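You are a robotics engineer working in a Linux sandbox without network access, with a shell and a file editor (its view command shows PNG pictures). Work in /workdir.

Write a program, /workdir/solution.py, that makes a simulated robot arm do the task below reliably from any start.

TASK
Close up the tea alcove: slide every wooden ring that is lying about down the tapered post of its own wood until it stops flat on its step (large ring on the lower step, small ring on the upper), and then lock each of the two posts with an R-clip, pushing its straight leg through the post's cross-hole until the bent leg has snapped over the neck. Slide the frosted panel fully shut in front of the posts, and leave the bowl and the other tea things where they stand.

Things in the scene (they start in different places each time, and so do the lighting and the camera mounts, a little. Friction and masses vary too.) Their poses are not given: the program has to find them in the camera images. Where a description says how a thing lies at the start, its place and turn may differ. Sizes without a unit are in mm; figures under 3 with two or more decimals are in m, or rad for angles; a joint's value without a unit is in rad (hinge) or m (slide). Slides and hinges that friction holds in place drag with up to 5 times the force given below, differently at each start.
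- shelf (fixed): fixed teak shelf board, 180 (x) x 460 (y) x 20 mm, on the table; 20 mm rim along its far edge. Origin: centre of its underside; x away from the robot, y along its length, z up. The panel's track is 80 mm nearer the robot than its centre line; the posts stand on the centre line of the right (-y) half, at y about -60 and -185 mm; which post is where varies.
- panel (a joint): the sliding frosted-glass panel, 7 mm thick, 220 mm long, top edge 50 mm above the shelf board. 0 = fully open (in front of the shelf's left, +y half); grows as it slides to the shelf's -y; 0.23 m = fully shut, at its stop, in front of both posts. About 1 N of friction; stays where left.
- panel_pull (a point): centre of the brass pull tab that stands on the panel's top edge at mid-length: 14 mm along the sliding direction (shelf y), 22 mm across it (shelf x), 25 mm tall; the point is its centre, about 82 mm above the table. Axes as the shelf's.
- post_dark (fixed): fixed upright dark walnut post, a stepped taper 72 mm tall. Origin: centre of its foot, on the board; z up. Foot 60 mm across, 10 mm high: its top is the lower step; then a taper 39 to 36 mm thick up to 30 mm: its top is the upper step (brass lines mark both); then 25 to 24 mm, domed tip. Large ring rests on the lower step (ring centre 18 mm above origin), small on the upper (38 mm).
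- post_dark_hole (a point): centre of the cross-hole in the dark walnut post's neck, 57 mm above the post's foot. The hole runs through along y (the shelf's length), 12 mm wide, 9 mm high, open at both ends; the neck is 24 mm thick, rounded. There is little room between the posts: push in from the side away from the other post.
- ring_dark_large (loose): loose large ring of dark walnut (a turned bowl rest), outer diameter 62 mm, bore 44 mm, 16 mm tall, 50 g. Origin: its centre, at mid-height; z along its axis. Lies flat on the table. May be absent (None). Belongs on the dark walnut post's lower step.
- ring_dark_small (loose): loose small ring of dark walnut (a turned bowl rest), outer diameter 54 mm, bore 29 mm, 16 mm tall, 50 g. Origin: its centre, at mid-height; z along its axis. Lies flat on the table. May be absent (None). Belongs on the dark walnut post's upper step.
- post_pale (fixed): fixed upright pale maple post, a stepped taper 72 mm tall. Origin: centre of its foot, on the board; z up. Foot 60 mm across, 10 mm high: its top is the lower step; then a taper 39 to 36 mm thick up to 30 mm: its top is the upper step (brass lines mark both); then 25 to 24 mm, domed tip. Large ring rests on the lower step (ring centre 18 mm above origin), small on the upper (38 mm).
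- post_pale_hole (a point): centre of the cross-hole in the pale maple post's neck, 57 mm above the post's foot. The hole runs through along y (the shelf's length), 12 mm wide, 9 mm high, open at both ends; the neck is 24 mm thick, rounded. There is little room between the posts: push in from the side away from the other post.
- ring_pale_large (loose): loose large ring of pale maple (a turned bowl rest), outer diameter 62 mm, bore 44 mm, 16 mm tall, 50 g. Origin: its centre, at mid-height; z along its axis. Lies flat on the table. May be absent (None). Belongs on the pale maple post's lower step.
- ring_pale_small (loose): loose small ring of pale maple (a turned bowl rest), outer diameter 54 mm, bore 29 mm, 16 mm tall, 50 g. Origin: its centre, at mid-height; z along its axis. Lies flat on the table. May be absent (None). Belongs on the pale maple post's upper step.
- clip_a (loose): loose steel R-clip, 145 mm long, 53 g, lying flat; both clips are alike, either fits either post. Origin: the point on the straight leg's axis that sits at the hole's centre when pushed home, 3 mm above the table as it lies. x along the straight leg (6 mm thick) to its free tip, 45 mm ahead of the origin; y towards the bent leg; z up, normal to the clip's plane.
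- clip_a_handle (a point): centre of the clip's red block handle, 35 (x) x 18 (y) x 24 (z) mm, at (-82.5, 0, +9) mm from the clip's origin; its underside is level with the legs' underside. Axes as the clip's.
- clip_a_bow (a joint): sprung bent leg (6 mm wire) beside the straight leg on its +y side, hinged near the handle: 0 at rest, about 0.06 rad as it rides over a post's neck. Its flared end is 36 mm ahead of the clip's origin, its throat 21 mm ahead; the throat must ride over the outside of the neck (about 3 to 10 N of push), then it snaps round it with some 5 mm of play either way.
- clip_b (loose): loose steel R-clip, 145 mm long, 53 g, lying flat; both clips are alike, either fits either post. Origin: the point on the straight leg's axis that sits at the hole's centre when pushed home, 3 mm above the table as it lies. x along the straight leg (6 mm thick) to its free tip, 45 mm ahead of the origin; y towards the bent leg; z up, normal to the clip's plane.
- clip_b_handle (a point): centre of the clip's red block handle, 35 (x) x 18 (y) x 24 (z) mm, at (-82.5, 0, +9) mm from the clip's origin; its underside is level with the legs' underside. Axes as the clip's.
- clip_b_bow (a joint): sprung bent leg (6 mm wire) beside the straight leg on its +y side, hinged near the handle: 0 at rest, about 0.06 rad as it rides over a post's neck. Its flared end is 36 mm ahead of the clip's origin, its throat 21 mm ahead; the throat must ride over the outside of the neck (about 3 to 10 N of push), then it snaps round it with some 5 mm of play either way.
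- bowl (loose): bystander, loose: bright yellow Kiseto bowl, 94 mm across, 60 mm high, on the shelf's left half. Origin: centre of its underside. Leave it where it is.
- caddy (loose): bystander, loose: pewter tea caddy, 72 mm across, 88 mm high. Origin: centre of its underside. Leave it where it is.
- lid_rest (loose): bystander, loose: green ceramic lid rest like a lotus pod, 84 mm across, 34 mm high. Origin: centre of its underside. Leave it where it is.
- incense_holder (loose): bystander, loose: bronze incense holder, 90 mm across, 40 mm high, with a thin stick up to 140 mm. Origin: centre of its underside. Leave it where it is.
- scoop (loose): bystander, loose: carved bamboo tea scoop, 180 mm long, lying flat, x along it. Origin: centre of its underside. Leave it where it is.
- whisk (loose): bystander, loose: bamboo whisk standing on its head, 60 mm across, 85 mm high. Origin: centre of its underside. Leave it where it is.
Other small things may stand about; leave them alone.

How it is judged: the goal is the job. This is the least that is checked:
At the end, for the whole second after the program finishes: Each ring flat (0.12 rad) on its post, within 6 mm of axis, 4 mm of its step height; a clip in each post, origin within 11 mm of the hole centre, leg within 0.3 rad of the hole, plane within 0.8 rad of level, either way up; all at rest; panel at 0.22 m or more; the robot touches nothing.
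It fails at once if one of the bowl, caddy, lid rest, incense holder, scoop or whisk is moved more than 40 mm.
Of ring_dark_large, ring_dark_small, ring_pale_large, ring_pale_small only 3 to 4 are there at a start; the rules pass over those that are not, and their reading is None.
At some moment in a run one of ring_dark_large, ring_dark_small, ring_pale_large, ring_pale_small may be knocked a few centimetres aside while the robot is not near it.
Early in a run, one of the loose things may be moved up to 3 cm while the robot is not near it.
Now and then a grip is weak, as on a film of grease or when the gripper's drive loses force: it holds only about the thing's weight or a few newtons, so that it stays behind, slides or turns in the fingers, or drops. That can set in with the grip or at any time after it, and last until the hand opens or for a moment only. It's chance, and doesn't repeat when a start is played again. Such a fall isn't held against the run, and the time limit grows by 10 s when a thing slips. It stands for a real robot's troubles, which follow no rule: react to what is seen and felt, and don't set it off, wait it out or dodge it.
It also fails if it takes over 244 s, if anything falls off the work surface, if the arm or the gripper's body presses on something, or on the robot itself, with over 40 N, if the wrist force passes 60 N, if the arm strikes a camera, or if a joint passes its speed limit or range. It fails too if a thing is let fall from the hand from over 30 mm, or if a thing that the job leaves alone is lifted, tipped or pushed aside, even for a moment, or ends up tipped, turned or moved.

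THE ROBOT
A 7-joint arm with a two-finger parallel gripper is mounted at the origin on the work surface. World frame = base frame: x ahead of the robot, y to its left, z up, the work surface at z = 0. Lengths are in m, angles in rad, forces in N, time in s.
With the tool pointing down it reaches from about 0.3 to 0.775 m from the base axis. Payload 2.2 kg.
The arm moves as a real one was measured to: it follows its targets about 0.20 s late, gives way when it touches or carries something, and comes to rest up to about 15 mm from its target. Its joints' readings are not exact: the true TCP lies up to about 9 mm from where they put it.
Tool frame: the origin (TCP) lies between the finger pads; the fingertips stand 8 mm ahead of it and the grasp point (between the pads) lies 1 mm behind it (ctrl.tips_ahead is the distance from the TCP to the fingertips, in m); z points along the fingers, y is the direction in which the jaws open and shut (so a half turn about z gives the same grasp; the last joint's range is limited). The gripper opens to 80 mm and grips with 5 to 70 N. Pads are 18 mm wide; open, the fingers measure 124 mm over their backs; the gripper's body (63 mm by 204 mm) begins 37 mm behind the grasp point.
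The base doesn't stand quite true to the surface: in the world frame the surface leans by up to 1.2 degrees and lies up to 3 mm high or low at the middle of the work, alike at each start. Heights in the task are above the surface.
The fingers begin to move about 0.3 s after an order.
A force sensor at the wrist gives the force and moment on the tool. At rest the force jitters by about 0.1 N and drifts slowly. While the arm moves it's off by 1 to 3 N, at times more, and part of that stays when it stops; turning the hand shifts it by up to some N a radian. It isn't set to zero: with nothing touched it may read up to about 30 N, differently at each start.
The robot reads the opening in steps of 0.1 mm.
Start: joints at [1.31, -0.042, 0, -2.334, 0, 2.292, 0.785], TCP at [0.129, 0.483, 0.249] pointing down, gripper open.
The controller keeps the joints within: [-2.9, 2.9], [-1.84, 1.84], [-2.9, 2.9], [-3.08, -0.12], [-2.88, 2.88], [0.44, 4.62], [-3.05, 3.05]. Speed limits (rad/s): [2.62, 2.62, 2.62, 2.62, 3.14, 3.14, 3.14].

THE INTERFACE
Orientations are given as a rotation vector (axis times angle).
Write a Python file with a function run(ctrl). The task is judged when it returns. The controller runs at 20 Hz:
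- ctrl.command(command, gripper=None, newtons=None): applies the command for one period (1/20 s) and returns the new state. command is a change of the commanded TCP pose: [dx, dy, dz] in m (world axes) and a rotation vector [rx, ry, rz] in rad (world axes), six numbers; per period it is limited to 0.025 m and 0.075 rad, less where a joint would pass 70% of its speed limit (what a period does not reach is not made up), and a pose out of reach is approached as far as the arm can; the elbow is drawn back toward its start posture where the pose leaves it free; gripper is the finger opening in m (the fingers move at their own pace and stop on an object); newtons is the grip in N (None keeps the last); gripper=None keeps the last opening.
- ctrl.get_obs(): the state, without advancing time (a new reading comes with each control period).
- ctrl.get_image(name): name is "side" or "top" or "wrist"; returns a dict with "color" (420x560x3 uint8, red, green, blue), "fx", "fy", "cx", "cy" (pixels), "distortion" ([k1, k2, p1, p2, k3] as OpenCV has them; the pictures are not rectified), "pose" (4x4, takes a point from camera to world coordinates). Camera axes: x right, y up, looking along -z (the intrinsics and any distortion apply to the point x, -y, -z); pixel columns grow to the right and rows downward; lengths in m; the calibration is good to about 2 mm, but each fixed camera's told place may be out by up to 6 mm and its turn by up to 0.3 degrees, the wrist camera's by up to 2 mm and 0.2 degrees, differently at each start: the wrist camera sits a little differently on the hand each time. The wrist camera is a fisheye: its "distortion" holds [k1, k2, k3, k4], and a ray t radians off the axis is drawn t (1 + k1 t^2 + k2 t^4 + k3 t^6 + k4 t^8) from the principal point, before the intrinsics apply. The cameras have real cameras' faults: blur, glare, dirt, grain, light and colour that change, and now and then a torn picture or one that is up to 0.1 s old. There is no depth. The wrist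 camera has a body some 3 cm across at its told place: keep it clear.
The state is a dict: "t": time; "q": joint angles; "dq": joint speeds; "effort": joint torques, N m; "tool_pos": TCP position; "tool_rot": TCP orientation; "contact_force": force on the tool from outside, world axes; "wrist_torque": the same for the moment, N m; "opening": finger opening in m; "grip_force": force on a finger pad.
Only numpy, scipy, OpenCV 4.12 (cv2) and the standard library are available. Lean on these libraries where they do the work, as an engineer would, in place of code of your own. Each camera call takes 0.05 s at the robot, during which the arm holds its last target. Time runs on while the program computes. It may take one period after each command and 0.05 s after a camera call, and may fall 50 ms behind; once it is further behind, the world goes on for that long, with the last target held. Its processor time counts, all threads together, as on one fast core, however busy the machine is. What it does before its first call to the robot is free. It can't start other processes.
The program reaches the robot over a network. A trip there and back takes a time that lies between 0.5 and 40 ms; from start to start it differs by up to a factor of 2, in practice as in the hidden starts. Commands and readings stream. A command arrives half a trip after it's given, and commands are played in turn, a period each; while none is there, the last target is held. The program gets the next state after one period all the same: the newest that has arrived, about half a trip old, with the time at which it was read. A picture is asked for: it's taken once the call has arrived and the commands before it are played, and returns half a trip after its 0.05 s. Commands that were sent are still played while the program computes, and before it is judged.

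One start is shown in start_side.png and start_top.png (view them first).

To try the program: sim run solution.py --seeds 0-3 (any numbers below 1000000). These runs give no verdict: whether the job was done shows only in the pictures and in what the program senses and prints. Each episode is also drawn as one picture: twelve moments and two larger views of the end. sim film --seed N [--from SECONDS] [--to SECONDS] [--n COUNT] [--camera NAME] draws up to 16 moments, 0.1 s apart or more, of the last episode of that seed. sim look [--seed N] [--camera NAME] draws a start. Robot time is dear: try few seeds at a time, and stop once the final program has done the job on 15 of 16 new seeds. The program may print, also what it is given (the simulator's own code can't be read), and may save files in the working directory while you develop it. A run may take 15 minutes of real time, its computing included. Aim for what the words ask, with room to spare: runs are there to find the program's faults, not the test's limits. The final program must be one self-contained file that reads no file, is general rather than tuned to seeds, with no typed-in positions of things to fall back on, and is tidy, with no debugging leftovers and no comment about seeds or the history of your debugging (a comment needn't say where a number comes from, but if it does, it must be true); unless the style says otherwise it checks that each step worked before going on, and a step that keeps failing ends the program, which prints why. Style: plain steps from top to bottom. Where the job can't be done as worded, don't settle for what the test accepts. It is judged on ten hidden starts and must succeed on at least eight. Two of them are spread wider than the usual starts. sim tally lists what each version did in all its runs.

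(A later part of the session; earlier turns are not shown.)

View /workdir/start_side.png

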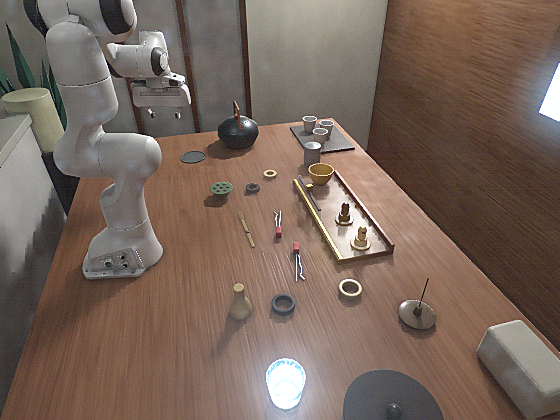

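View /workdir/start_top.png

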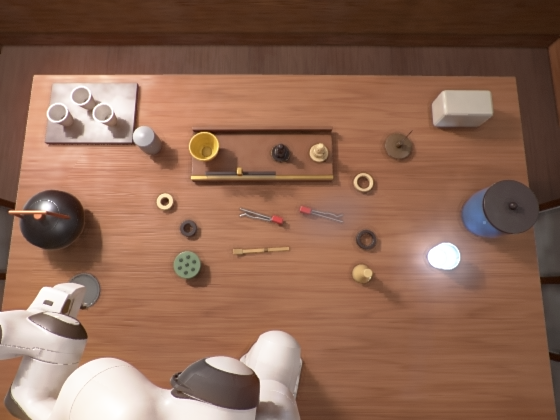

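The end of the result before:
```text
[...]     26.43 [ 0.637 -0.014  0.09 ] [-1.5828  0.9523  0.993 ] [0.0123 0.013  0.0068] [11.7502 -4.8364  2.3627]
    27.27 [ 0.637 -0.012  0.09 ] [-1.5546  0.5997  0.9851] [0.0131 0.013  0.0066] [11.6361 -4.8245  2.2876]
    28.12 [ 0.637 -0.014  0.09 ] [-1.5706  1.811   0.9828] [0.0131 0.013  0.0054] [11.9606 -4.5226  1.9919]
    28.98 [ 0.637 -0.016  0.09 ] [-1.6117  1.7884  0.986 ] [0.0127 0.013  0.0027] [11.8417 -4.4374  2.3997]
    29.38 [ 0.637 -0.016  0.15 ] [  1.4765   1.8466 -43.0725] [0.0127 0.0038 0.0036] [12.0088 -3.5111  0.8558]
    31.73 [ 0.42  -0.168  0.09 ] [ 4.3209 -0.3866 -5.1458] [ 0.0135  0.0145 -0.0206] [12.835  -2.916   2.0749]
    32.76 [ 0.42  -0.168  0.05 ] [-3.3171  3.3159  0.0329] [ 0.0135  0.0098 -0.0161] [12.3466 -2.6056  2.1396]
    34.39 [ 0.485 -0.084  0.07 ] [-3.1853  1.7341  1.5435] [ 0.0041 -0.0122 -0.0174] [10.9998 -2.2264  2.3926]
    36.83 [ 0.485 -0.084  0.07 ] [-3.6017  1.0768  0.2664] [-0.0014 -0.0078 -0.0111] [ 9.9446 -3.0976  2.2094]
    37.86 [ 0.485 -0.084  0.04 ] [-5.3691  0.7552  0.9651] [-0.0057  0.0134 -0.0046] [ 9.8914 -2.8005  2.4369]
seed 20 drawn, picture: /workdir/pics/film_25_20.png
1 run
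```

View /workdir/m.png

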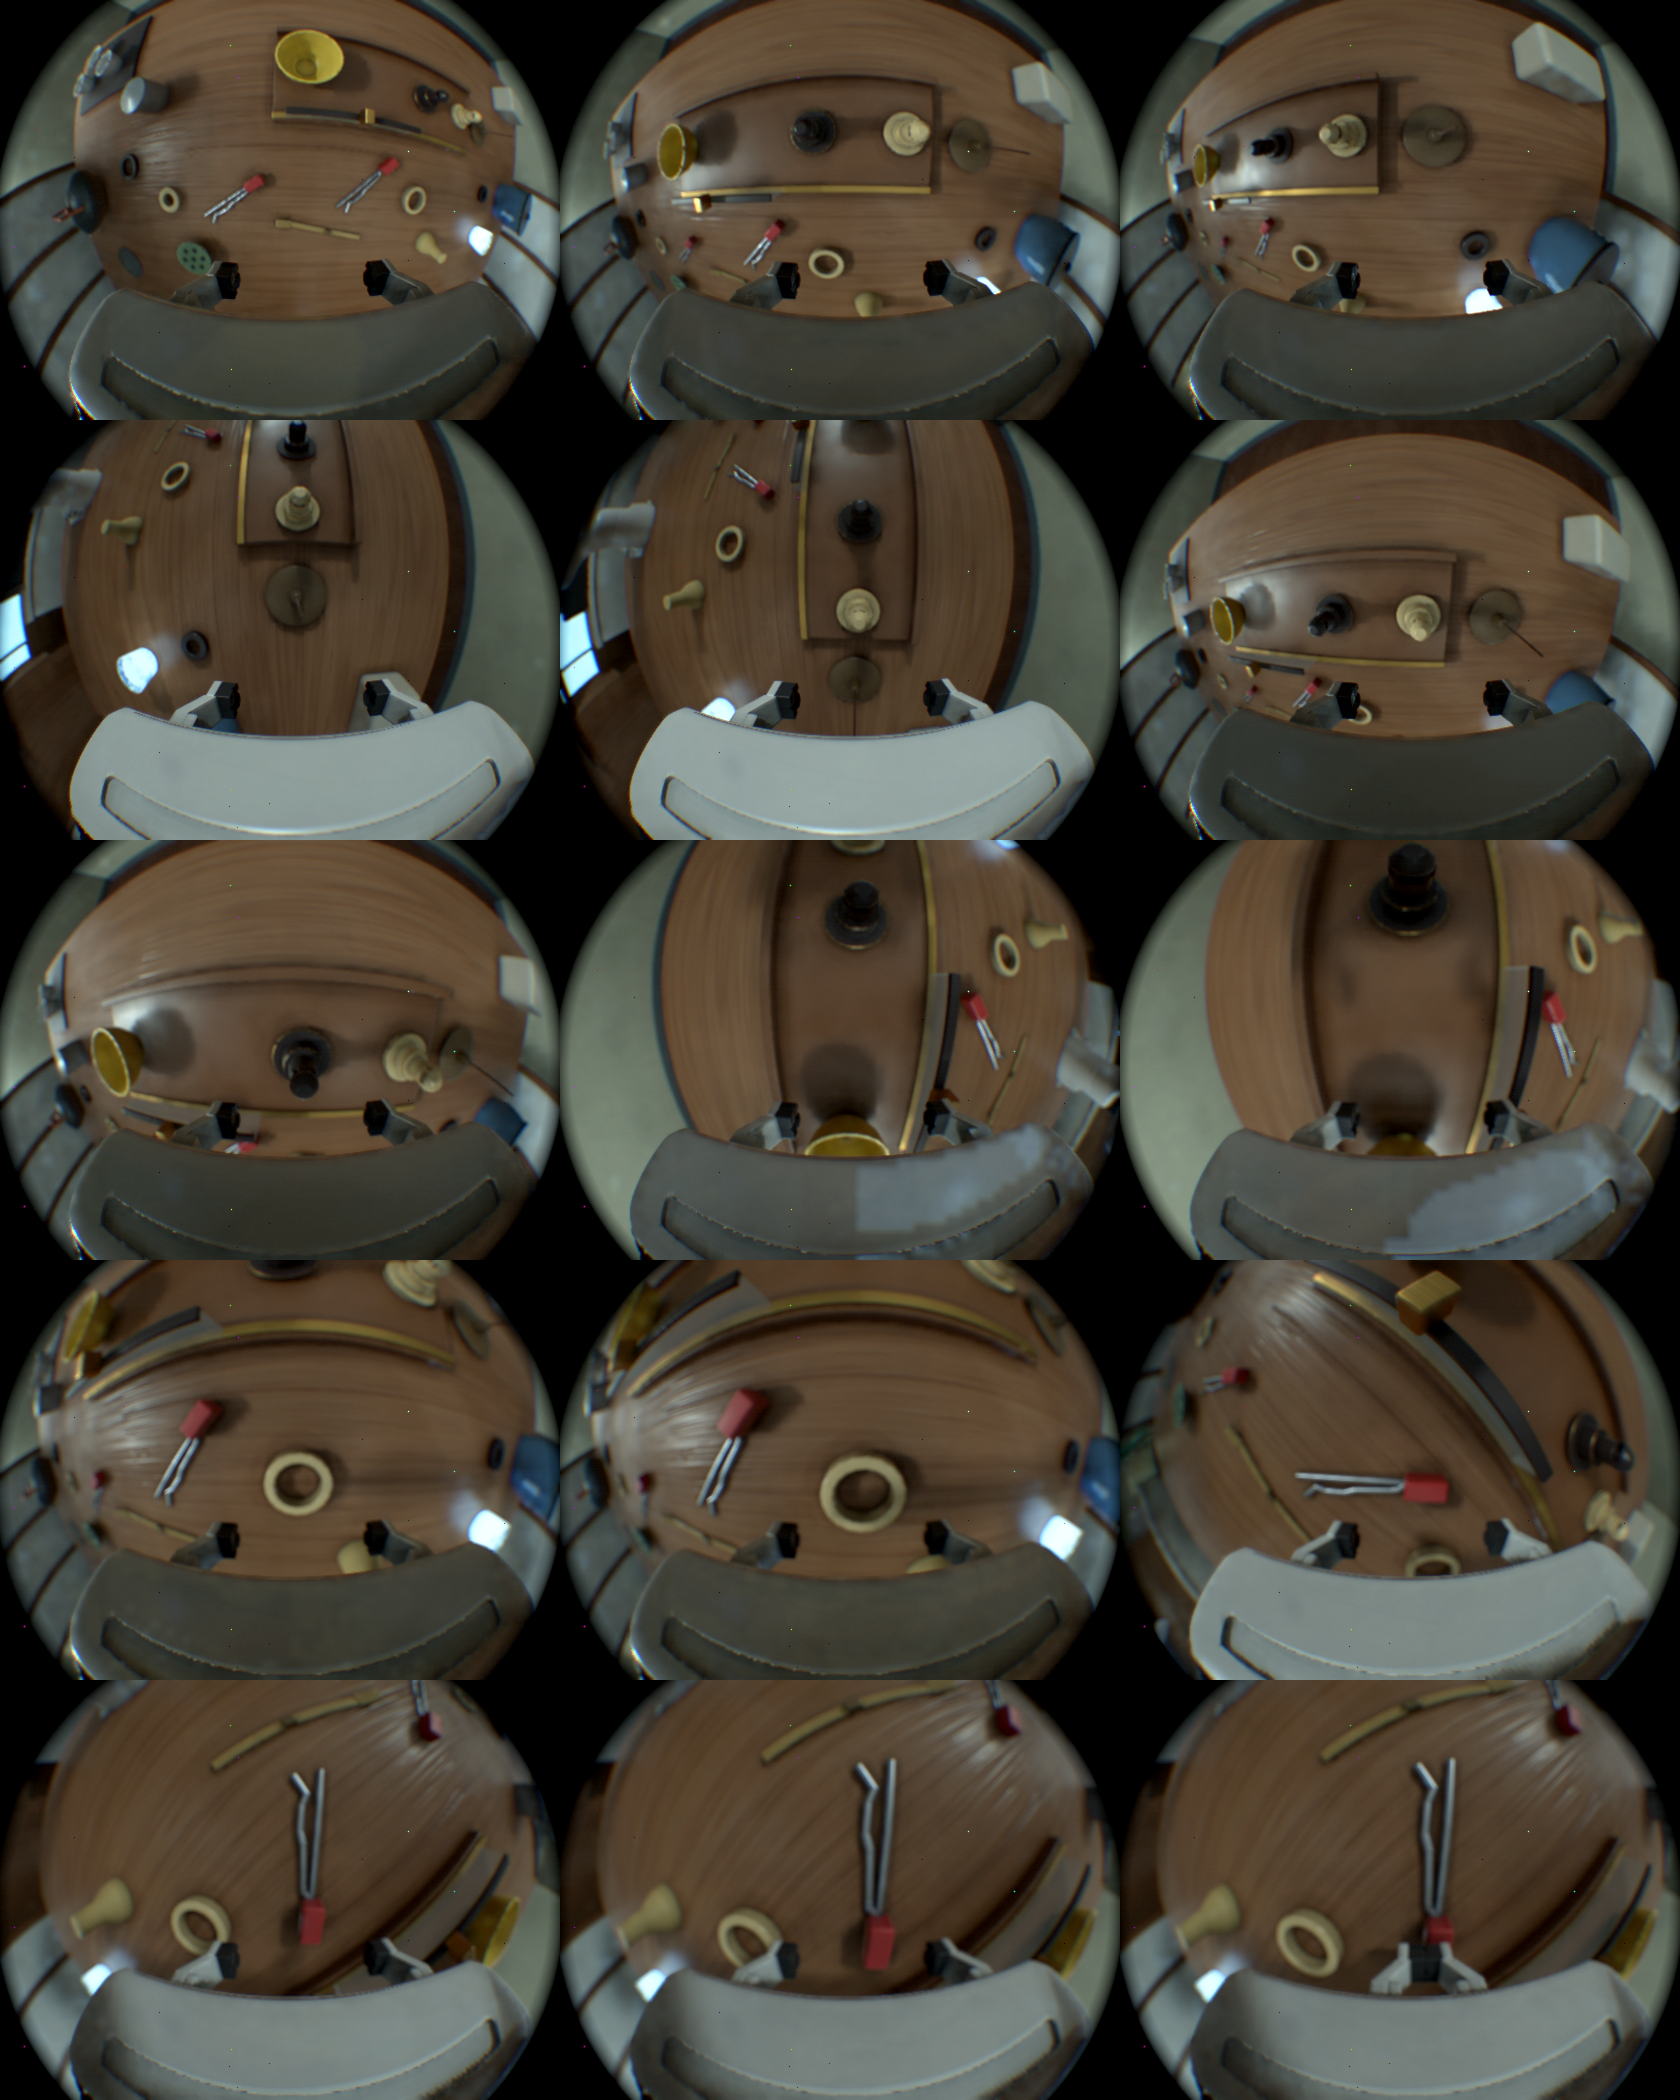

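```bash
cd /workdir; cat > dev/kin.py <<'E'
import numpy as np
from scipy.spatial.transform import Rotation as Ro
DH=[(0,.333,0),(0,0,-np.pi/2),(0,.316,np.pi/2),(.0825,0,np.pi/2),(-.0825,.384,-np.pi/2),(0,0,np.pi/2),(.088,0,np.pi/2)]
def fk(q,L=.107+.1034):
    T=np.eye(4);ax=[];og=[]
    for (a,d,al),t in zip(DH,q):
        ca,sa,c,s=np.cos(al),np.sin(al),np.cos(t),np.sin(t)
        T=T@np.array([[c,-s,0,a],[s*ca,c*ca,-sa,-d*sa],[s*sa,c*sa,ca,d*ca],[0,0,0,1]])
        ax.append(T[:3,2]);og.append(T[:3,3])
    p=T[:3,3]+L*T[:3,2];R=T[:3,:3]@Ro.from_euler('z',-np.pi/4).as_matrix()
    ax=np.array(ax);J=np.vstack([np.cross(ax,p-np.array(og)).T,ax.T])
    return p,R,J
def down(yaw): return Ro.from_euler('z',yaw)*Ro.from_euler('x',np.pi)
E
cat > dev/an1.py <<'E'
import pickle,sys;sys.path.insert(0,'dev')
from kin import *
np.set_printoptions(precision=1,suppress=True,linewidth=200)
log,ims=pickle.load(open('data/ex1.pkl','rb'))
for i in (0,100,300,600):
    o=log[i][2];p,R,J=fk(o['q']);print((p-o['tool_pos'])*1e3,(Ro.from_matrix(R)*Ro.from_rotvec(o['tool_rot']).inv()).as_rotvec()*1e3)
for k,(im,o) in ims.items():
    R=Ro.from_rotvec(o['tool_rot']).as_matrix();print(k,R.T@(im['pose'][:3,3]-o['tool_pos'])*1e3,Ro.from_matrix(R.T@im['pose'][:3,:3]).as_rotvec()*1e3)
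for i,(p,y,o) in enumerate(log):
    _,R,J=fk(o['q']);e=np.r_[p-o['tool_pos'],(down(y)*Ro.from_rotvec(o['tool_rot']).inv()).as_rotvec()]
    if i<85 and i%2==0 or i+1<len(log) and np.any(log[i+1][0]!=p) and np.all(log[i-1][0]==p):
        print('%.2f'%o['t'],'e',np.linalg.pinv(J)@e*1e3,'q',o['q']*1e3,'tau',o['effort'])
E
python3 dev/an1.py
```

```text
[-0.  -0.   0.8] [-0. -0.  0.]
[0.  0.  0.8] [0. 0. 0.]
[ 0.  -0.   0.8] [ 0. -0.  0.]
[ 0.  -0.   0.8] [ 0. -0.  0.]
a [ 72.3  -9.  -85.3] [2037.1 2033.5  354.8]
b [ 72.3  -9.1 -85.5] [2035.5 2033.2  353. ]
c [ 72.3  -9.1 -85.2] [2034.9 2032.8  353.9]
d [ 72.4  -8.8 -85.3] [2036.1 2034.9  354.4]
d2 [ 72.3  -8.6 -85.8] [2036.2 2034.4  354.2]
d3 [ 72.2  -8.6 -85.4] [2036.  2033.6  353.8]
e [ 72.4  -9.  -85.2] [2036.5 2034.4  354.8]
f [ 72.4  -8.9 -85.6] [2038.  2034.4  352.5]
g [ 72.3  -8.8 -85.5] [2036.5 2034.5  354.1]
h [ 72.4  -8.8 -85.4] [2035.9 2035.   354.4]
i [ 72.3  -8.8 -85.4] [2036.3 2034.8  354.7]
j [ 72.3  -8.7 -85.5] [2036.  2036.3  354.3]
k [ 72.4  -8.7 -85.6] [2034.5 2036.3  352.6]
l [ 72.4  -8.9 -85.4] [2036.2 2034.5  354.4]
m [ 72.4  -8.8 -85.4] [2036.3 2034.5  354.4]
0.03 e [-0.9 -1.4 -0.8 -1.5 -0.  -0.6  1.1] q [ 1309.9   -42.4     0.1 -2334.      0.   2292.3   785.4] tau [ -0.1 -26.8  -0.2  20.5   0.5   2.2  -0. ]
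0.13 e [ -8.  -15.   -7.6 -17.8  -0.4   2.1   9.7] q [ 1309.9   -42.4     0.1 -2334.      0.   2292.3   785.4] tau [ -0.3 -26.8  -0.4  20.4   0.5   2.2   0. ]
0.23 e [-21.3 -41.7 -20.2 -49.6  -1.2   7.4  26.7] q [ 1309.6   -42.4    -1.  -2334.3    -0.   2292.3   785.4] tau [ -1.5 -27.4  -1.4  19.8   0.6   2.1   0.3]
0.33 e [-37.  -79.2 -34.9 -90.9  -3.1  15.   48.2] q [ 1305.3   -42.9    -6.7 -2338.4     0.   2292.3   788.3] tau [ -2.3 -28.8  -2.1  19.5   0.5   2.2   0.4]
0.43 e [ -52.6 -117.9  -48.9 -130.7   -7.7   23.3   67.3] q [ 1292.7   -49.5   -18.9 -2352.3     0.   2292.3   799.4] tau [ -2.4 -29.4  -2.2  19.7   0.3   2.4   0.4]
0.53 e [ -68.2 -148.3  -60.8 -159.9  -17.1   29.9   84.7] q [ 1270.    -67.9   -38.1 -2378.3     0.   2292.3   815.9] tau [ -2.1 -28.9  -1.9  19.7  -0.1   2.6   0.4]
0.63 e [ -84.7 -165.7  -70.1 -174.1  -32.4   32.8   99.9] q [ 1236.4   -98.1   -63.7 -2414.1    -0.1  2292.3   835.5] tau [ -1.8 -27.5  -1.5  19.7  -0.6   2.6   0.4]
0.73 e [-102.2 -168.2  -76.9 -171.5  -47.1   31.4  109.9] q [ 1191.9  -136.6   -94.6 -2455.5    -6.7  2292.3   858.8] tau [ -1.4 -25.7  -1.   19.6  -0.6   2.6   0.4]
0.83 e [-118.5 -155.7  -81.4 -152.6  -57.6   26.7  113. ] q [ 1136.7  -178.4  -129.7 -2497.4   -21.2  2292.3   884.9] tau [ -1.1 -23.7  -0.4  19.6  -0.6   2.5   0.3]
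0.93 e [-130.8 -129.3  -83.7 -120.4  -63.3   20.8  110.4] q [ 1072.1  -218.   -167.8 -2534.7   -40.   2292.3   910.7] tau [ -0.7 -21.8   0.2  19.7  -0.6   2.5   0.3]
1.03 e [-135.5  -92.1  -83.4  -80.   -62.9   15.9  103.9] q [ 1000.9  -250.1  -207.2 -2562.8   -59.7  2292.3   934.2] tau [ -0.3 -20.3   0.9  19.8  -0.6   2.5   0.3]
1.13 e [-130.6  -49.6  -80.1  -37.9  -56.2   13.3   95.3] q [  927.3  -270.8  -246.1 -2578.4   -77.1  2292.3   954.6] tau [  0.1 -19.2   1.5  19.9  -0.6   2.6   0.3]
1.23 e [-116.5   -8.6  -73.8    0.4  -44.9   12.8   86.1] q [  855.7  -278.5  -282.8 -2581.2   -89.2  2292.4   971.8] tau [  0.4 -18.8   1.9  20.5  -0.6   2.8   0.3]
1.33 e [-96.7  29.4 -64.2  37.3 -32.1  11.5  76.7] q [  790.   -278.8  -315.6 -2579.9   -95.1  2294.2   986.5] tau [  0.6 -17.8   2.3  21.9  -0.6   3.    0.3]
1.43 e [-73.4  61.4 -51.8  63.6 -19.4  10.9  67.2] q [  733.   -275.3  -343.5 -2571.1   -95.8  2295.7   999.5] tau [  0.7 -16.9   2.6  21.9  -0.4   3.    0.4]
1.53 e [-48.9  76.8 -37.9  71.9  -6.2  11.1  56.9] q [  685.4  -262.9  -364.5 -2552.4   -95.8  2295.8  1011.8] tau [  0.8 -17.    2.7  21.5   0.1   3.    0.4]
1.63 e [-26.5  73.  -22.8  64.    4.3  10.7  45.7] q [  647.2  -243.1  -377.4 -2528.9   -95.8  2295.8  1023.3] tau [  0.8 -17.9   2.7  21.3   0.7   2.9   0.4]
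1.73 e [-8.1 54.4 -7.9 45.3 10.2 10.  34.5] q [  617.7  -220.7  -381.7 -2506.6   -95.8  2295.8  1032.9] tau [  0.8 -19.1   2.6  21.2   1.1   2.9   0.4]
1.83 e [ 1.6 35.7  0.8 29.2 13.1  9.4 26.9] q [  599.7  -201.3  -381.7 -2489.9   -95.8  2295.8  1039. ] tau [  0.4 -20.2   3.2  21.3   1.3   2.9   0.4]
1.93 e [ 4.6 23.   3.4 20.2 14.8  9.1 22. ] q [  590.3  -188.3  -377.8 -2480.7   -95.8  2295.9  1042.8] tau [ -0.3 -20.7   2.8  21.6   1.5   2.9   0.4]
2.03 e [ 4.1 16.4  1.8 16.3 16.9  9.  16.5] q [  581.3  -181.1  -366.8 -2476.8   -95.8  2295.9  1046.7] tau [ -0.9 -20.9   1.9  21.8   1.6   2.9   0.4]
2.13 e [ 3.  13.8 -0.6 14.9 19.4  9.1 11.8] q [  571.3  -177.9  -353.4 -2475.3   -95.8  2295.8  1049.5] tau [ -1.2 -21.    1.5  21.8   1.8   2.9   0.4]
2.23 e [ 2.6 13.4 -2.  14.6 21.7  9.2  9. ] q [  560.2  -176.8  -340.6 -2475.    -95.4  2295.8  1050.3] tau [ -1.1 -20.9   1.5  21.8   1.8   2.9   0.4]
2.28 e [ 2.7 13.5 -2.2 14.5 22.4  9.3  8. ] q [  554.3  -176.6  -334.6 -2475.    -94.8  2295.9  1050.3] tau [ -1.  -20.9   1.5  21.8   1.8   2.9   0.4]
2.42 e [ 1.8 14.8 -4.4 14.6 23.3 10.2  2.2] q [  538.7  -176.4  -319.4 -2475.    -92.5  2295.8  1050.3] tau [ -0.8 -20.9   1.5  21.7   1.8   2.9   0.3]
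2.52 e [ -9.   20.7 -20.2  15.8  21.9  15.5 -24.5] q [  530.7  -176.2  -311.9 -2475.    -91.5  2295.8  1050.3] tau [ -1.1 -21.    1.4  21.7   1.8   2.9   0.2]
2.62 e [-28.5  31.4 -49.   18.5  19.2  25.6 -74.6] q [  522.3  -175.4  -307.5 -2475.    -91.2  2295.9  1050.3] tau [ -2.3 -20.8   0.2  21.8   1.7   3.   -0.2]
2.72 e [ -50.2   47.2  -82.6   25.1   18.1   36.6 -138.8] q [  504.7  -171.7  -307.2 -2474.4   -91.2  2299.1  1042.8] tau [ -3.3 -20.7  -1.7  21.8   1.7   3.   -0.5]
2.82 e [ -68.2   70.6 -111.2   40.1   24.4   44.8 -193.6] q [  471.9  -161.8  -314.1 -2470.8   -91.1  2306.9  1006.7] tau [ -3.5 -20.7  -2.5  21.8   1.9   3.   -0.5]
2.92 e [ -77.5  103.6 -126.9   67.1   40.1   47.5 -233.7] q [  430.2  -142.5  -337.7 -2460.4   -86.4  2318.5   940.8] tau [ -2.9 -21.   -1.8  21.8   1.9   3.   -0.5]
3.02 e [ -78.7  143.  -127.   103.2   65.3   43.2 -258. ] q [  380.7  -110.7  -371.7 -2438.9   -71.2  2331.3   849.9] tau [ -1.9 -21.6  -0.8  21.7   1.9   3.   -0.5]
3.12 e [ -77.   179.7 -110.9  139.9   95.4   32.2 -265.8] q [  325.2   -65.3  -406.3 -2403.4   -43.3  2342.    743.5] tau [ -1.  -22.6  -0.2  21.6   1.8   3.   -0.4]
3.22 e [ -77.   202.2  -81.2  167.   118.5   16.6 -253.3] q [  265.3    -7.5  -433.  -2353.6    -4.6  2347.3   632.6] tau [ -0.3 -24.3  -0.   21.5   1.8   2.9  -0.4]
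3.32 e [ -77.1  200.9  -45.5  175.7  122.7   -0.5 -217.8] q [  202.6    58.8  -446.8 -2292.6    38.3  2347.7   529. ] tau [  0.2 -26.5  -0.3  21.2   1.7   2.7  -0.3]
3.42 e [ -70.   172.3  -14.2  161.2  106.1  -17.3 -163.7] q [  141.5   127.5  -448.6 -2227.2    77.4  2347.7   442.3] tau [  0.5 -29.   -0.4  20.9   1.7   2.2  -0.3]
3.52 e [ -49.7  121.2    7.1  122.8   77.3  -28.  -101.2] q [   91.3   191.3  -447.  -2165.7   106.8  2347.7   377.5] tau [  1.1 -31.7  -0.1  20.9   1.6   1.8  -0.3]
3.62 e [-26.1  67.8  15.4  77.8  50.2 -31.6 -51.9] q [   50.3   242.2  -436.8 -2116.5   123.6  2347.5   338.3] tau [  1.6 -34.   -0.5  20.9   1.7   1.6  -0.3]
3.72 e [-13.8  32.6  15.9  47.7  36.6 -31.  -30.8] q [   22.4   274.8  -421.1 -2085.5   128.   2346.1   324. ] tau [  0.9 -35.4  -1.5  21.3   1.7   1.7  -0.3]
3.82 e [-11.2  15.3  12.7  32.9  29.8 -29.8 -25.4] q [    6.6   290.3  -404.3 -2070.4   128.   2345.1   323.2] tau [ -0.7 -35.6  -2.8  21.6   1.4   1.8  -0.3]
3.92 e [-11.6   9.4   8.4  26.8  24.6 -28.5 -21.9] q [   -3.8   294.9  -388.8 -2064.4   128.   2344.3   323.2] tau [ -1.7 -35.3  -3.4  21.5   1.2   1.8  -0.1]
4.02 e [-11.3   8.    5.2  24.   19.8 -27.4 -18.6] q [  -14.5   295.   -374.8 -2061.7   128.   2343.5   323.2] tau [ -1.8 -35.3  -3.3  21.4   0.9   1.7  -0.1]
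4.12 e [ -9.7   6.8   3.3  21.9  14.8 -26.8 -15.2] q [  -26.9   295.   -361.5 -2059.7   128.   2343.3   323.2] tau [ -1.5 -35.5  -3.   21.4   0.7   1.7  -0.1]
4.30 e [-21.   16.6  -2.7  36.3  12.4 -31.9 -31.1] q [  -50.1   295.   -339.4 -2057.8   128.   2343.3   323.2] tau [ -1.  -35.9  -2.6  21.5   0.4   1.8  -0.1]
4.40 e [-60.4  48.5 -13.8  80.6  26.7 -47.8 -88.8] q [  -58.8   295.1  -332.6 -2056.7   128.   2343.1   323.2] tau [ -2.9 -35.5  -3.8  22.    0.3   1.8  -0.4]
5.40 e [-11.2  12.7   2.1  30.4   9.2 -28.9  -6.7] q [ -392.5   510.9  -250.3 -1712.9   142.2  2216.3    84.2] tau [ -2.6 -43.1  -4.   22.5   0.4   1.7   0.1]
7.83 e [  1.1  23.1  -3.9  45.2 -10.2 -26.5 -16.1] q [ -650.1   900.9    65.4 -1023.4   -41.8  1927.3 -1363.4] tau [ -1.  -52.3   1.1  24.1  -0.    1.8  -0.4]
9.07 e [ -1.4 -29.5  -1.6 -43.   -0.6  26.3   4.4] q [ -489.7   633.8    64.9 -1487.5   -41.8  2107.2 -1205.3] tau [ -0.4 -49.2   1.2  21.5   0.7   2.9   0. ]
11.50 e [ -1.2 -28.7   2.1 -38.4  14.2  23.2   9.6] q [ -300.7   609.7  -138.8 -1536.     75.1  2125.9   310.6] tau [ -1.5 -48.6  -1.6  21.2   1.    3.    0.4]
12.68 e [  8.2 -28.1  -7.6 -35.7 -11.1  18.9   9.4] q [ -186.5   593.9   -60.4 -1760.     63.4  2341.    503.1] tau [ -0.3 -46.3   0.2  19.3  -0.6   2.7   0.2]
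15.11 e [  1.3 -27.4   0.2 -34.1  10.2  27.5   8.9] q [  139.4   551.5  -177.5 -1842.9   119.4  2362.7  2238.5] tau [ -1.3 -45.1  -2.2  19.2   0.5   3.1   0.4]
16.14 e [ 8.3 -3.3 -8.2 -3.6 -7.3 19.7 14.5] q [   84.2   599.1  -115.1 -1869.8   117.8  2443.1  2244.8] tau [ -1.2 -44.3  -1.3  19.5  -0.7   3.1   0.4]
17.07 e [ 8.6 -7.2 -8.6 -4.4 -8.3 17.2 14.7] q [   54.9   599.1   -84.3 -1869.8    91.2  2445.4  2262.3] tau [ -1.2 -45.   -0.7  19.8  -0.7   3.1   0.4]
17.93 e [  8.5 -10.1  -8.7  -4.9  -8.5  15.2  14.8] q [   34.7   599.1   -62.9 -1869.8    72.2  2446.4  2274.5] tau [ -1.2 -45.5  -0.3  20.   -0.7   3.1   0.4]
18.77 e [  8.5 -11.8  -8.8  -5.5  -8.8  12.1  15. ] q [   20.7   596.3   -48.2 -1869.8    59.1  2446.6  2283. ] tau [ -1.2 -45.6  -0.1  20.1  -0.7   3.    0.4]
19.62 e [  8.5 -13.3  -9.   -6.4  -9.3   5.4  15.4] q [   11.2   589.9   -38.1 -1869.8    50.   2446.6  2288.8] tau [ -1.2 -45.4   0.1  19.9  -0.7   2.7   0.4]
20.48 e [ 8.5 -9.6 -8.9 -6.  -9.2  9.  15.3] q [    4.3   589.9   -31.  -1869.8    44.   2446.6  2292.7] tau [ -1.2 -44.8   0.2  19.6  -0.7   2.8   0.4]
21.32 e [ 8.4 -5.8 -8.8 -5.6 -9.1 12.5 15.2] q [   -0.3   589.9   -26.1 -1869.8    39.9  2446.6  2295.3] tau [ -1.2 -44.2   0.3  19.3  -0.7   2.8   0.4]
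22.18 e [ 8.3  1.7 -8.5 -4.7 -8.9 19.4 14.9] q [   -3.6   590.1   -22.8 -1869.8    37.   2446.6  2297.2] tau [ -1.2 -43.    0.4  18.8  -0.7   2.8   0.4]
23.02 e [ 8.2  6.4 -8.5  4.  -8.9 15.6 15. ] q [   -5.5   590.2   -20.5 -1869.8    35.1  2446.6  2298.5] tau [ -1.2 -43.    0.4  19.3  -0.7   2.8   0.4]
23.88 e [ 8.1 11.1 -8.6 12.7 -8.9 11.7 15.2] q [   -6.9   590.3   -19.  -1869.8    33.7  2446.5  2299.4] tau [ -1.2 -43.    0.4  19.8  -0.7   2.8   0.4]
24.73 e [ 8.2  6.2 -8.5  4.  -8.9 15.6 15. ] q [   -8.    590.3   -18.  -1869.8    32.8  2446.6  2299.9] tau [ -1.2 -43.    0.5  19.3  -0.7   2.8   0.4]
25.57 e [ 8.3  1.4 -8.5 -4.7 -8.9 19.5 14.9] q [   -8.7   590.3   -17.3 -1869.8    32.2  2446.6  2300.3] tau [ -1.2 -43.1   0.5  18.8  -0.7   2.9   0.4]
26.43 e [ 9.3  1.2 -9.1 -4.9 -9.9 19.6 16. ] q [   -8.8   590.3   -14.4 -1869.8    31.1  2446.6  2303.6] tau [ -1.  -43.1   0.5  18.8  -0.7   2.9   0.4]
27.27 e [ 10.4   1.1  -9.5  -5.1 -10.9  19.7  17.2] q [   -8.8   590.3   -11.8 -1869.8    30.3  2446.6  2306.7] tau [ -0.8 -43.1   0.5  18.8  -0.7   2.9   0.4]
28.12 e [  8.5   1.2  -9.5  -4.9 -10.8  19.6  14.1] q [  -10.1   590.3   -11.8 -1869.8    30.2  2446.6  2306.7] tau [ -1.2 -43.1   0.2  18.8  -0.7   2.8   0.3]
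28.98 e [  7.8   1.3  -8.8  -4.7 -10.9  19.5  11.4] q [  -13.2   590.3   -11.8 -1869.8    29.6  2446.6  2306.7] tau [ -1.1 -43.1   0.3  18.8  -0.7   2.9   0.3]
29.38 e [  8.8 -85.9 -10.7 -15.  -14.1 -66.6  14.8] q [  -13.2   564.1   -11.8 -1867.6    28.9  2427.3  2306.7] tau [ -1.1 -48.6   0.3  22.1  -0.7   2.    0.3]
31.73 e [  0.2 -26.2  -2.1 -27.5 -12.9  19.6 -10. ] q [ -488.9   228.1   101.5 -2528.7   -39.9  2737.    453. ] tau [  0.2 -30.6   0.4  14.   -0.4   2.9  -0.4]
32.76 e [  8.8   5.8 -12.5   5.3 -21.1  14.4   0.8] q [ -459.4   315.6    70.5 -2542.8   -44.2  2843.3   451.6] tau [  0.3 -30.1  -0.2  13.9  -0.6   2.9  -0.3]
36.83 e [ -2.5   9.4   3.   18.    0.8 -17.4 -13.1] q [ -481.9   340.    276.4 -2429.1  -242.9  2754.8 -1589.3] tau [  0.4 -30.7   1.9  15.6   1.1   2.   -0.4]
```

```bash
cd /workdir; cat > dev/an2.py <<'E'
import pickle,sys;sys.path.insert(0,'dev')
from kin import *
import cv2
np.set_printoptions(precision=2,suppress=True,linewidth=200)
log,ims=pickle.load(open('data/ex1.pkl','rb'))
q0=np.array([1.31,-.042,0,-2.334,0,2.292,.785]);L=.2112
Kq=np.diag([40,30,50,25,35,25,10.]);Kx=np.diag([400,400,400,15,15,15.])
for g in (.02,):
    qd=q0.copy();QD=[]
    for p,y,o in log:
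        pp,R,J=fk(qd,L);Ji=np.linalg.pinv(J)
        qd=qd+g*(np.eye(7)-Ji@J)@(q0-qd)
        for it in range(3):
            pp,R,J=fk(qd,L);qd=qd+np.linalg.pinv(J)@np.r_[p-pp,(down(y)*Ro.from_matrix(R).inv()).as_rotvec()]
        QD.append(qd)
    QD=np.array(QD);Q=np.array([l[2]['q'] for l in log]);TS=[];T=np.array([l[2]['t'] for l in log]);EF=np.array([l[2]['effort'] for l in log])
    for i,(p,y,o) in enumerate(log):
        J=fk(o['q'],L)[2];ts=(J.T@Kx@J+Kq)@(QD[i]-Q[i]);TS.append(ts)
        if i+1<len(log) and np.any(log[i+1][0]!=p) and np.all(log[i-1][0]==p): print('%.2f'%o['t'],'ts',ts,'v',(Q[i]-Q[i-3])/.15*1e3,'tau-ts',o['effort']-ts)
E
python3 dev/an2.py
```

```text
2.28 ts [ 6.31 -0.74 -7.73  2.01 -0.09  1.02  0.71] v [-113.49    8.84  125.71    2.07    6.25    0.01    5.23] tau-ts [ -7.35 -20.18   9.26  19.77   1.9    1.9   -0.35]
4.12 ts [ 10.81   4.81 -16.54  -1.87   6.12  -2.32  -1.11] v [-119.89   -0.01  133.75   21.79    0.01   -3.73   -0.01] tau-ts [-12.34 -40.31  13.54  23.29  -5.47   4.06   1.01]
5.40 ts [  7.89   7.89 -18.71  -3.41   8.06  -3.25  -1.09] v [-36.04   5.31  91.6   25.96   0.02  -5.66   0.03] tau-ts [-10.47 -51.02  14.74  25.89  -7.7    4.98   1.19]
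7.83 ts [  2.72   3.94 -14.14  -0.67   5.89  -1.41  -1.03] v [ -0.02   9.76   0.02  22.36  -0.02  -8.91 -11.77] tau-ts [ -3.75 -56.28  15.22  24.8   -5.91   3.18   0.64]
9.07 ts [  8.22   1.85 -12.44  -3.51   5.85  -0.51  -0.9 ] v [-27.66 -26.48 -26.64 -63.56  -0.05  29.92   0.  ] tau-ts [ -8.59 -51.04  13.65  24.98  -5.16   3.45   0.94]
11.50 ts [ 10.19   4.61 -15.02  -4.58   8.43  -1.66  -0.84] v [-1.12 -2.02  5.26 -3.23  0.02  2.36 19.82] tau-ts [-11.68 -53.23  13.4   25.79  -7.47   4.61   1.24]
12.68 ts [ 12.18   5.92 -17.38  -5.88   8.63  -2.38  -1.51] v [-55.24 -23.12   0.02  -1.29 -12.75  -0.02   0.01] tau-ts [-12.52 -52.19  17.55  25.23  -9.26   5.11   1.69]
15.11 ts [ 15.69  13.45 -23.19 -10.43  13.67  -5.03  -1.78] v [-31.83  -3.59  36.39  -2.77   0.     4.27  22.57] tau-ts [-17.04 -58.59  20.95  29.66 -13.21   8.17   2.17]
16.14 ts [ 15.22  16.59 -25.09 -10.74  14.98  -5.78  -2.07] v [-38.28  -0.    40.26  -0.01 -10.49   7.96  11.97] tau-ts [-16.4  -60.93  23.82  30.27 -15.69   8.9    2.48]
17.07 ts [ 16.19  17.55 -26.79 -11.7   15.73  -6.28  -2.22] v [-30.1    0.02  31.46   0.   -27.68   2.05  17.59] tau-ts [-17.38 -62.52  26.07  31.52 -16.43   9.41   2.62]
17.93 ts [ 16.87  18.21 -28.03 -12.38  16.27  -6.64  -2.31] v [-20.57  -0.03  21.63   0.02 -18.94   1.01  12.16] tau-ts [-18.06 -63.67  27.7   32.42 -16.96   9.76   2.71]
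18.77 ts [ 17.38  18.95 -28.97 -13.13  16.58  -7.04  -2.37] v [-14.24  -0.3   14.97  -0.04 -13.02   0.03   8.26] tau-ts [-18.59 -64.51  28.89  33.2  -17.29  10.06   2.77]
19.62 ts [ 17.77  19.77 -29.82 -14.03  16.67  -7.59  -2.4 ] v [-9.9  -0.11 10.34  0.01 -8.9   0.04  5.59] tau-ts [-18.97 -65.19  29.91  33.96 -17.39  10.34   2.79]
20.48 ts [ 18.11  20.72 -29.9  -14.61  16.99  -7.71  -2.45] v [-6.61  0.    6.99  0.02 -6.02 -0.    3.9 ] tau-ts [-19.32 -65.53  30.12  34.23 -17.71  10.48   2.86]
21.32 ts [ 18.37  21.56 -29.86 -15.1   17.26  -7.78  -2.48] v [-4.49 -0.    4.79  0.01 -4.13  0.01  2.69] tau-ts [-19.56 -65.75  30.17  34.43 -17.97  10.57   2.89]
22.18 ts [ 18.66  22.85 -29.46 -15.75  17.61  -7.82  -2.52] v [-3.03  0.2   3.22 -0.01 -2.89 -0.01  1.91] tau-ts [-19.85 -65.86  29.83  34.52 -18.32  10.67   2.93]
23.02 ts [ 18.3   22.87 -29.85 -15.24  17.68  -7.77  -2.48] v [-2.15  0.01  2.17  0.01 -1.97 -0.04  1.17] tau-ts [-19.51 -65.86  30.27  34.53 -18.39  10.61   2.89]
23.88 ts [ 17.91  22.81 -30.18 -14.66  17.72  -7.69  -2.43] v [-1.51  0.02  1.49 -0.   -1.33 -0.03  0.79] tau-ts [-19.11 -65.82  30.63  34.48 -18.42  10.54   2.84]
24.73 ts [ 18.38  22.92 -29.94 -15.29  17.73  -7.78  -2.49] v [-0.9  -0.01  1.04 -0.01 -0.93 -0.01  0.68] tau-ts [-19.57 -65.95  30.41  34.6  -18.43  10.63   2.9 ]
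25.57 ts [ 18.85  23.04 -29.72 -15.93  17.75  -7.88  -2.55] v [-0.58 -0.03  0.69  0.03 -0.65  0.    0.49] tau-ts [-20.04 -66.11  30.2   34.73 -18.46  10.74   2.96]
26.43 ts [ 19.06  23.22 -29.83 -16.08  17.79  -7.94  -2.55] v [-0.03  0.01 -0.03 -0.   -0.11 -0.01  0.16] tau-ts [-20.09 -66.28  30.31  34.87 -18.5   10.79   2.96]
27.27 ts [ 19.29  23.37 -29.87 -16.21  17.81  -7.99  -2.56] v [-0.03  0.01 -0.01 -0.01 -0.01 -0.01  0.08] tau-ts [-20.1  -66.45  30.4   35.   -18.52  10.84   2.96]
28.12 ts [ 18.93  23.41 -30.21 -16.23  17.79  -8.    -2.61] v [-0.17 -0.   -0.01 -0.02 -0.09  0.03 -0.  ] tau-ts [-20.1  -66.48  30.44  35.02 -18.49  10.84   2.95]
28.98 ts [ 18.97  23.44 -30.19 -16.24  17.8   -8.01  -2.68] v [ 0.   -0.   -0.01  0.02 -0.25 -0.01 -0.02] tau-ts [-20.08 -66.52  30.46  35.05 -18.52  10.87   2.94]
29.38 ts [ 17.65  10.54 -37.35 -10.09  14.17  -8.45  -2.31] v [   0.01 -167.49    0.01   15.13   -4.12 -128.24   -0.02] tau-ts [-18.72 -59.16  37.67  32.17 -14.82  10.47   2.61]
31.73 ts [ 28.27   6.1  -31.87  -7.12  12.08  -2.85  -3.06] v [ -0.01  -2.62  -0.01  -0.5    0.03  -0.01 -14.37] tau-ts [-28.12 -36.68  32.22  21.09 -12.52   5.77   2.66]
32.76 ts [ 23.03   7.06 -24.73  -4.39  17.82  -2.98  -4.01] v [ 21.74   0.03 -18.33   0.81   0.02   6.33  -0.  ] tau-ts [-22.74 -37.21  24.54  18.32 -18.42   5.93   3.74]
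36.83 ts [ 13.05   1.75 -14.6   -1.21   8.75  -0.92  -2.11] v [ 87.98   0.   -88.6    4.05  -0.02   0.03 -30.18] tau-ts [-12.62 -32.45  16.5   16.8   -7.64   2.91   1.72]
```

```bash
cd /workdir; sed -i 's/for g in (.02,)/for g in (.055,)/; s/@(q0-qd)/@((q0-qd)*[0,0,1,0,0,0,0])/' dev/an2.py; python3 dev/an2.py
```

```text
2.28 ts [-3.77 -0.19  4.65  1.9   1.95  1.06  0.27] v [-113.49    8.84  125.71    2.07    6.25    0.01    5.23] tau-ts [  2.72 -20.73  -3.12  19.88  -0.13   1.86   0.08]
4.12 ts [-5.07 -0.44  5.77  1.   -1.11 -0.52  0.17] v [-119.89   -0.01  133.75   21.79    0.01   -3.73   -0.01] tau-ts [  3.54 -35.07  -8.77  20.42   1.76   2.26  -0.27]
5.40 ts [-4.17 -0.18  3.62  1.24 -1.53 -0.47  0.31] v [-36.04   5.31  91.6   25.96   0.02  -5.66   0.03] tau-ts [  1.59 -42.94  -7.6   21.24   1.89   2.2   -0.21]
7.83 ts [-1.23  0.22 -0.46  1.75 -1.26 -0.42 -0.38] v [ -0.02   9.76   0.02  22.36  -0.02  -8.91 -11.77] tau-ts [  0.2  -52.56   1.54  22.38   1.23   2.18  -0.01]
9.07 ts [-0.6  -1.8  -0.48 -0.9  -0.12  0.53  0.13] v [-27.66 -26.48 -26.64 -63.56  -0.05  29.92   0.  ] tau-ts [  0.22 -47.4    1.68  22.37   0.82   2.41  -0.09]
11.50 ts [-0.97 -2.11  1.62 -0.6   0.26  0.56  0.5 ] v [-1.12 -2.02  5.26 -3.23  0.02  2.36 19.82] tau-ts [ -0.52 -46.52  -3.25  21.81   0.7    2.4   -0.1 ]
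12.68 ts [-0.99 -2.01  0.46 -0.72 -1.27  0.39  0.25] v [-55.24 -23.12   0.02  -1.29 -12.75  -0.02   0.01] tau-ts [  0.65 -44.26  -0.3   20.06   0.64   2.34  -0.08]
15.11 ts [-1.   -2.38  1.24 -0.22  0.01  0.92  0.48] v [-31.83  -3.59  36.39  -2.77   0.     4.27  22.57] tau-ts [ -0.34 -42.77  -3.48  19.44   0.46   2.22  -0.09]
16.14 ts [-1.05 -1.37  0.3   1.18 -1.09  1.2   0.41] v [-38.28  -0.    40.26  -0.01 -10.49   7.96  11.97] tau-ts [ -0.12 -42.96  -1.57  18.35   0.38   1.92  -0.  ]
17.07 ts [-0.86 -1.97  0.07  1.48 -1.    1.2   0.38] v [-30.1    0.02  31.46   0.   -27.68   2.05  17.59] tau-ts [ -0.33 -43.    -0.8   18.34   0.3    1.93   0.02]
17.93 ts [-0.78 -2.44 -0.03  1.73 -0.94  1.2   0.37] v [-20.57  -0.03  21.63   0.02 -18.94   1.01  12.16] tau-ts [ -0.41 -43.01  -0.3   18.31   0.24   1.92   0.03]
18.77 ts [-0.76 -2.54 -0.05  1.66 -0.93  1.06  0.37] v [-14.24  -0.3   14.97  -0.04 -13.02   0.03   8.26] tau-ts [ -0.44 -43.01  -0.03  18.41   0.23   1.96   0.03]
19.62 ts [-0.79 -2.36 -0.03  1.29 -0.95  0.67  0.37] v [-9.9  -0.11 10.34  0.01 -8.9   0.04  5.59] tau-ts [ -0.4  -43.05   0.13  18.64   0.23   2.08   0.02]
20.48 ts [-0.82 -1.77  0.    1.01 -0.97  0.7   0.37] v [-6.61  0.    6.99  0.02 -6.02 -0.    3.9 ] tau-ts [ -0.39 -43.04   0.22  18.61   0.26   2.07   0.04]
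21.32 ts [-0.85 -1.16  0.04  0.72 -0.99  0.72  0.38] v [-4.49 -0.    4.79  0.01 -4.13  0.01  2.69] tau-ts [ -0.34 -43.03   0.27  18.61   0.28   2.06   0.03]
22.18 ts [-0.88  0.03  0.08  0.16 -1.02  0.78  0.38] v [-3.03  0.2   3.22 -0.01 -2.89 -0.01  1.91] tau-ts [ -0.32 -43.03   0.29  18.61   0.3    2.07   0.03]
23.02 ts [-0.91 -0.05  0.11  0.76 -1.04  0.86  0.38] v [-2.15  0.01  2.17  0.01 -1.97 -0.04  1.17] tau-ts [ -0.3  -42.93   0.31  18.52   0.33   1.99   0.03]
23.88 ts [-0.94 -0.14  0.13  1.38 -1.05  0.94  0.39] v [-1.51  0.02  1.49 -0.   -1.33 -0.03  0.79] tau-ts [ -0.26 -42.87   0.31  18.44   0.35   1.91   0.02]
24.73 ts [-0.95 -0.09  0.17  0.79 -1.07  0.87  0.39] v [-0.9  -0.01  1.04 -0.01 -0.93 -0.01  0.68] tau-ts [ -0.24 -42.95   0.3   18.52   0.37   1.98   0.02]
25.57 ts [-0.96 -0.03  0.19  0.2  -1.09  0.79  0.39] v [-0.58 -0.03  0.69  0.03 -0.65  0.    0.49] tau-ts [ -0.23 -43.03   0.29  18.6    0.37   2.06   0.02]
26.43 ts [-0.82 -0.04  0.15  0.2  -1.09  0.79  0.39] v [-0.03  0.01 -0.03 -0.   -0.11 -0.01  0.16] tau-ts [ -0.22 -43.02   0.33  18.6    0.37   2.06   0.01]
27.27 ts [-0.64 -0.05  0.15  0.19 -1.09  0.79  0.39] v [-0.03  0.01 -0.01 -0.01 -0.01 -0.01  0.08] tau-ts [ -0.17 -43.03   0.37  18.6    0.39   2.06   0.01]
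28.12 ts [-1.   -0.05 -0.15  0.2  -1.13  0.8   0.34] v [-0.17 -0.   -0.01 -0.02 -0.09  0.03 -0.  ] tau-ts [ -0.17 -43.03   0.38  18.59   0.43   2.05   0.  ]
28.98 ts [-0.95 -0.05 -0.11  0.22 -1.14  0.8   0.27] v [ 0.   -0.   -0.01  0.02 -0.25 -0.01 -0.02] tau-ts [ -0.16 -43.03   0.38  18.6    0.42   2.07  -0.01]
29.38 ts [ -0.82 -13.57   0.01   6.81  -1.08  -0.16   0.27] v [   0.01 -167.49    0.01   15.13   -4.12 -128.24   -0.02] tau-ts [ -0.25 -35.05   0.3   15.27   0.42   2.18   0.02]
31.73 ts [ 0.84 -1.63 -0.96 -0.66 -0.46  0.58 -0.48] v [ -0.01  -2.62  -0.01  -0.5    0.03  -0.01 -14.37] tau-ts [ -0.68 -28.94   1.31  14.63   0.03   2.34   0.08]
32.76 ts [ 0.74 -0.54 -1.31  1.3  -0.61  0.93 -0.31] v [ 21.74   0.03 -18.33   0.81   0.02   6.33  -0.  ] tau-ts [ -0.45 -29.61   1.11  12.64   0.01   2.01   0.04]
36.83 ts [ 0.79 -0.01 -0.7   1.08  0.44 -0.22 -0.41] v [ 87.98   0.   -88.6    4.05  -0.02   0.03 -30.18] tau-ts [ -0.36 -30.7    2.6   14.51   0.67   2.21   0.02]
```

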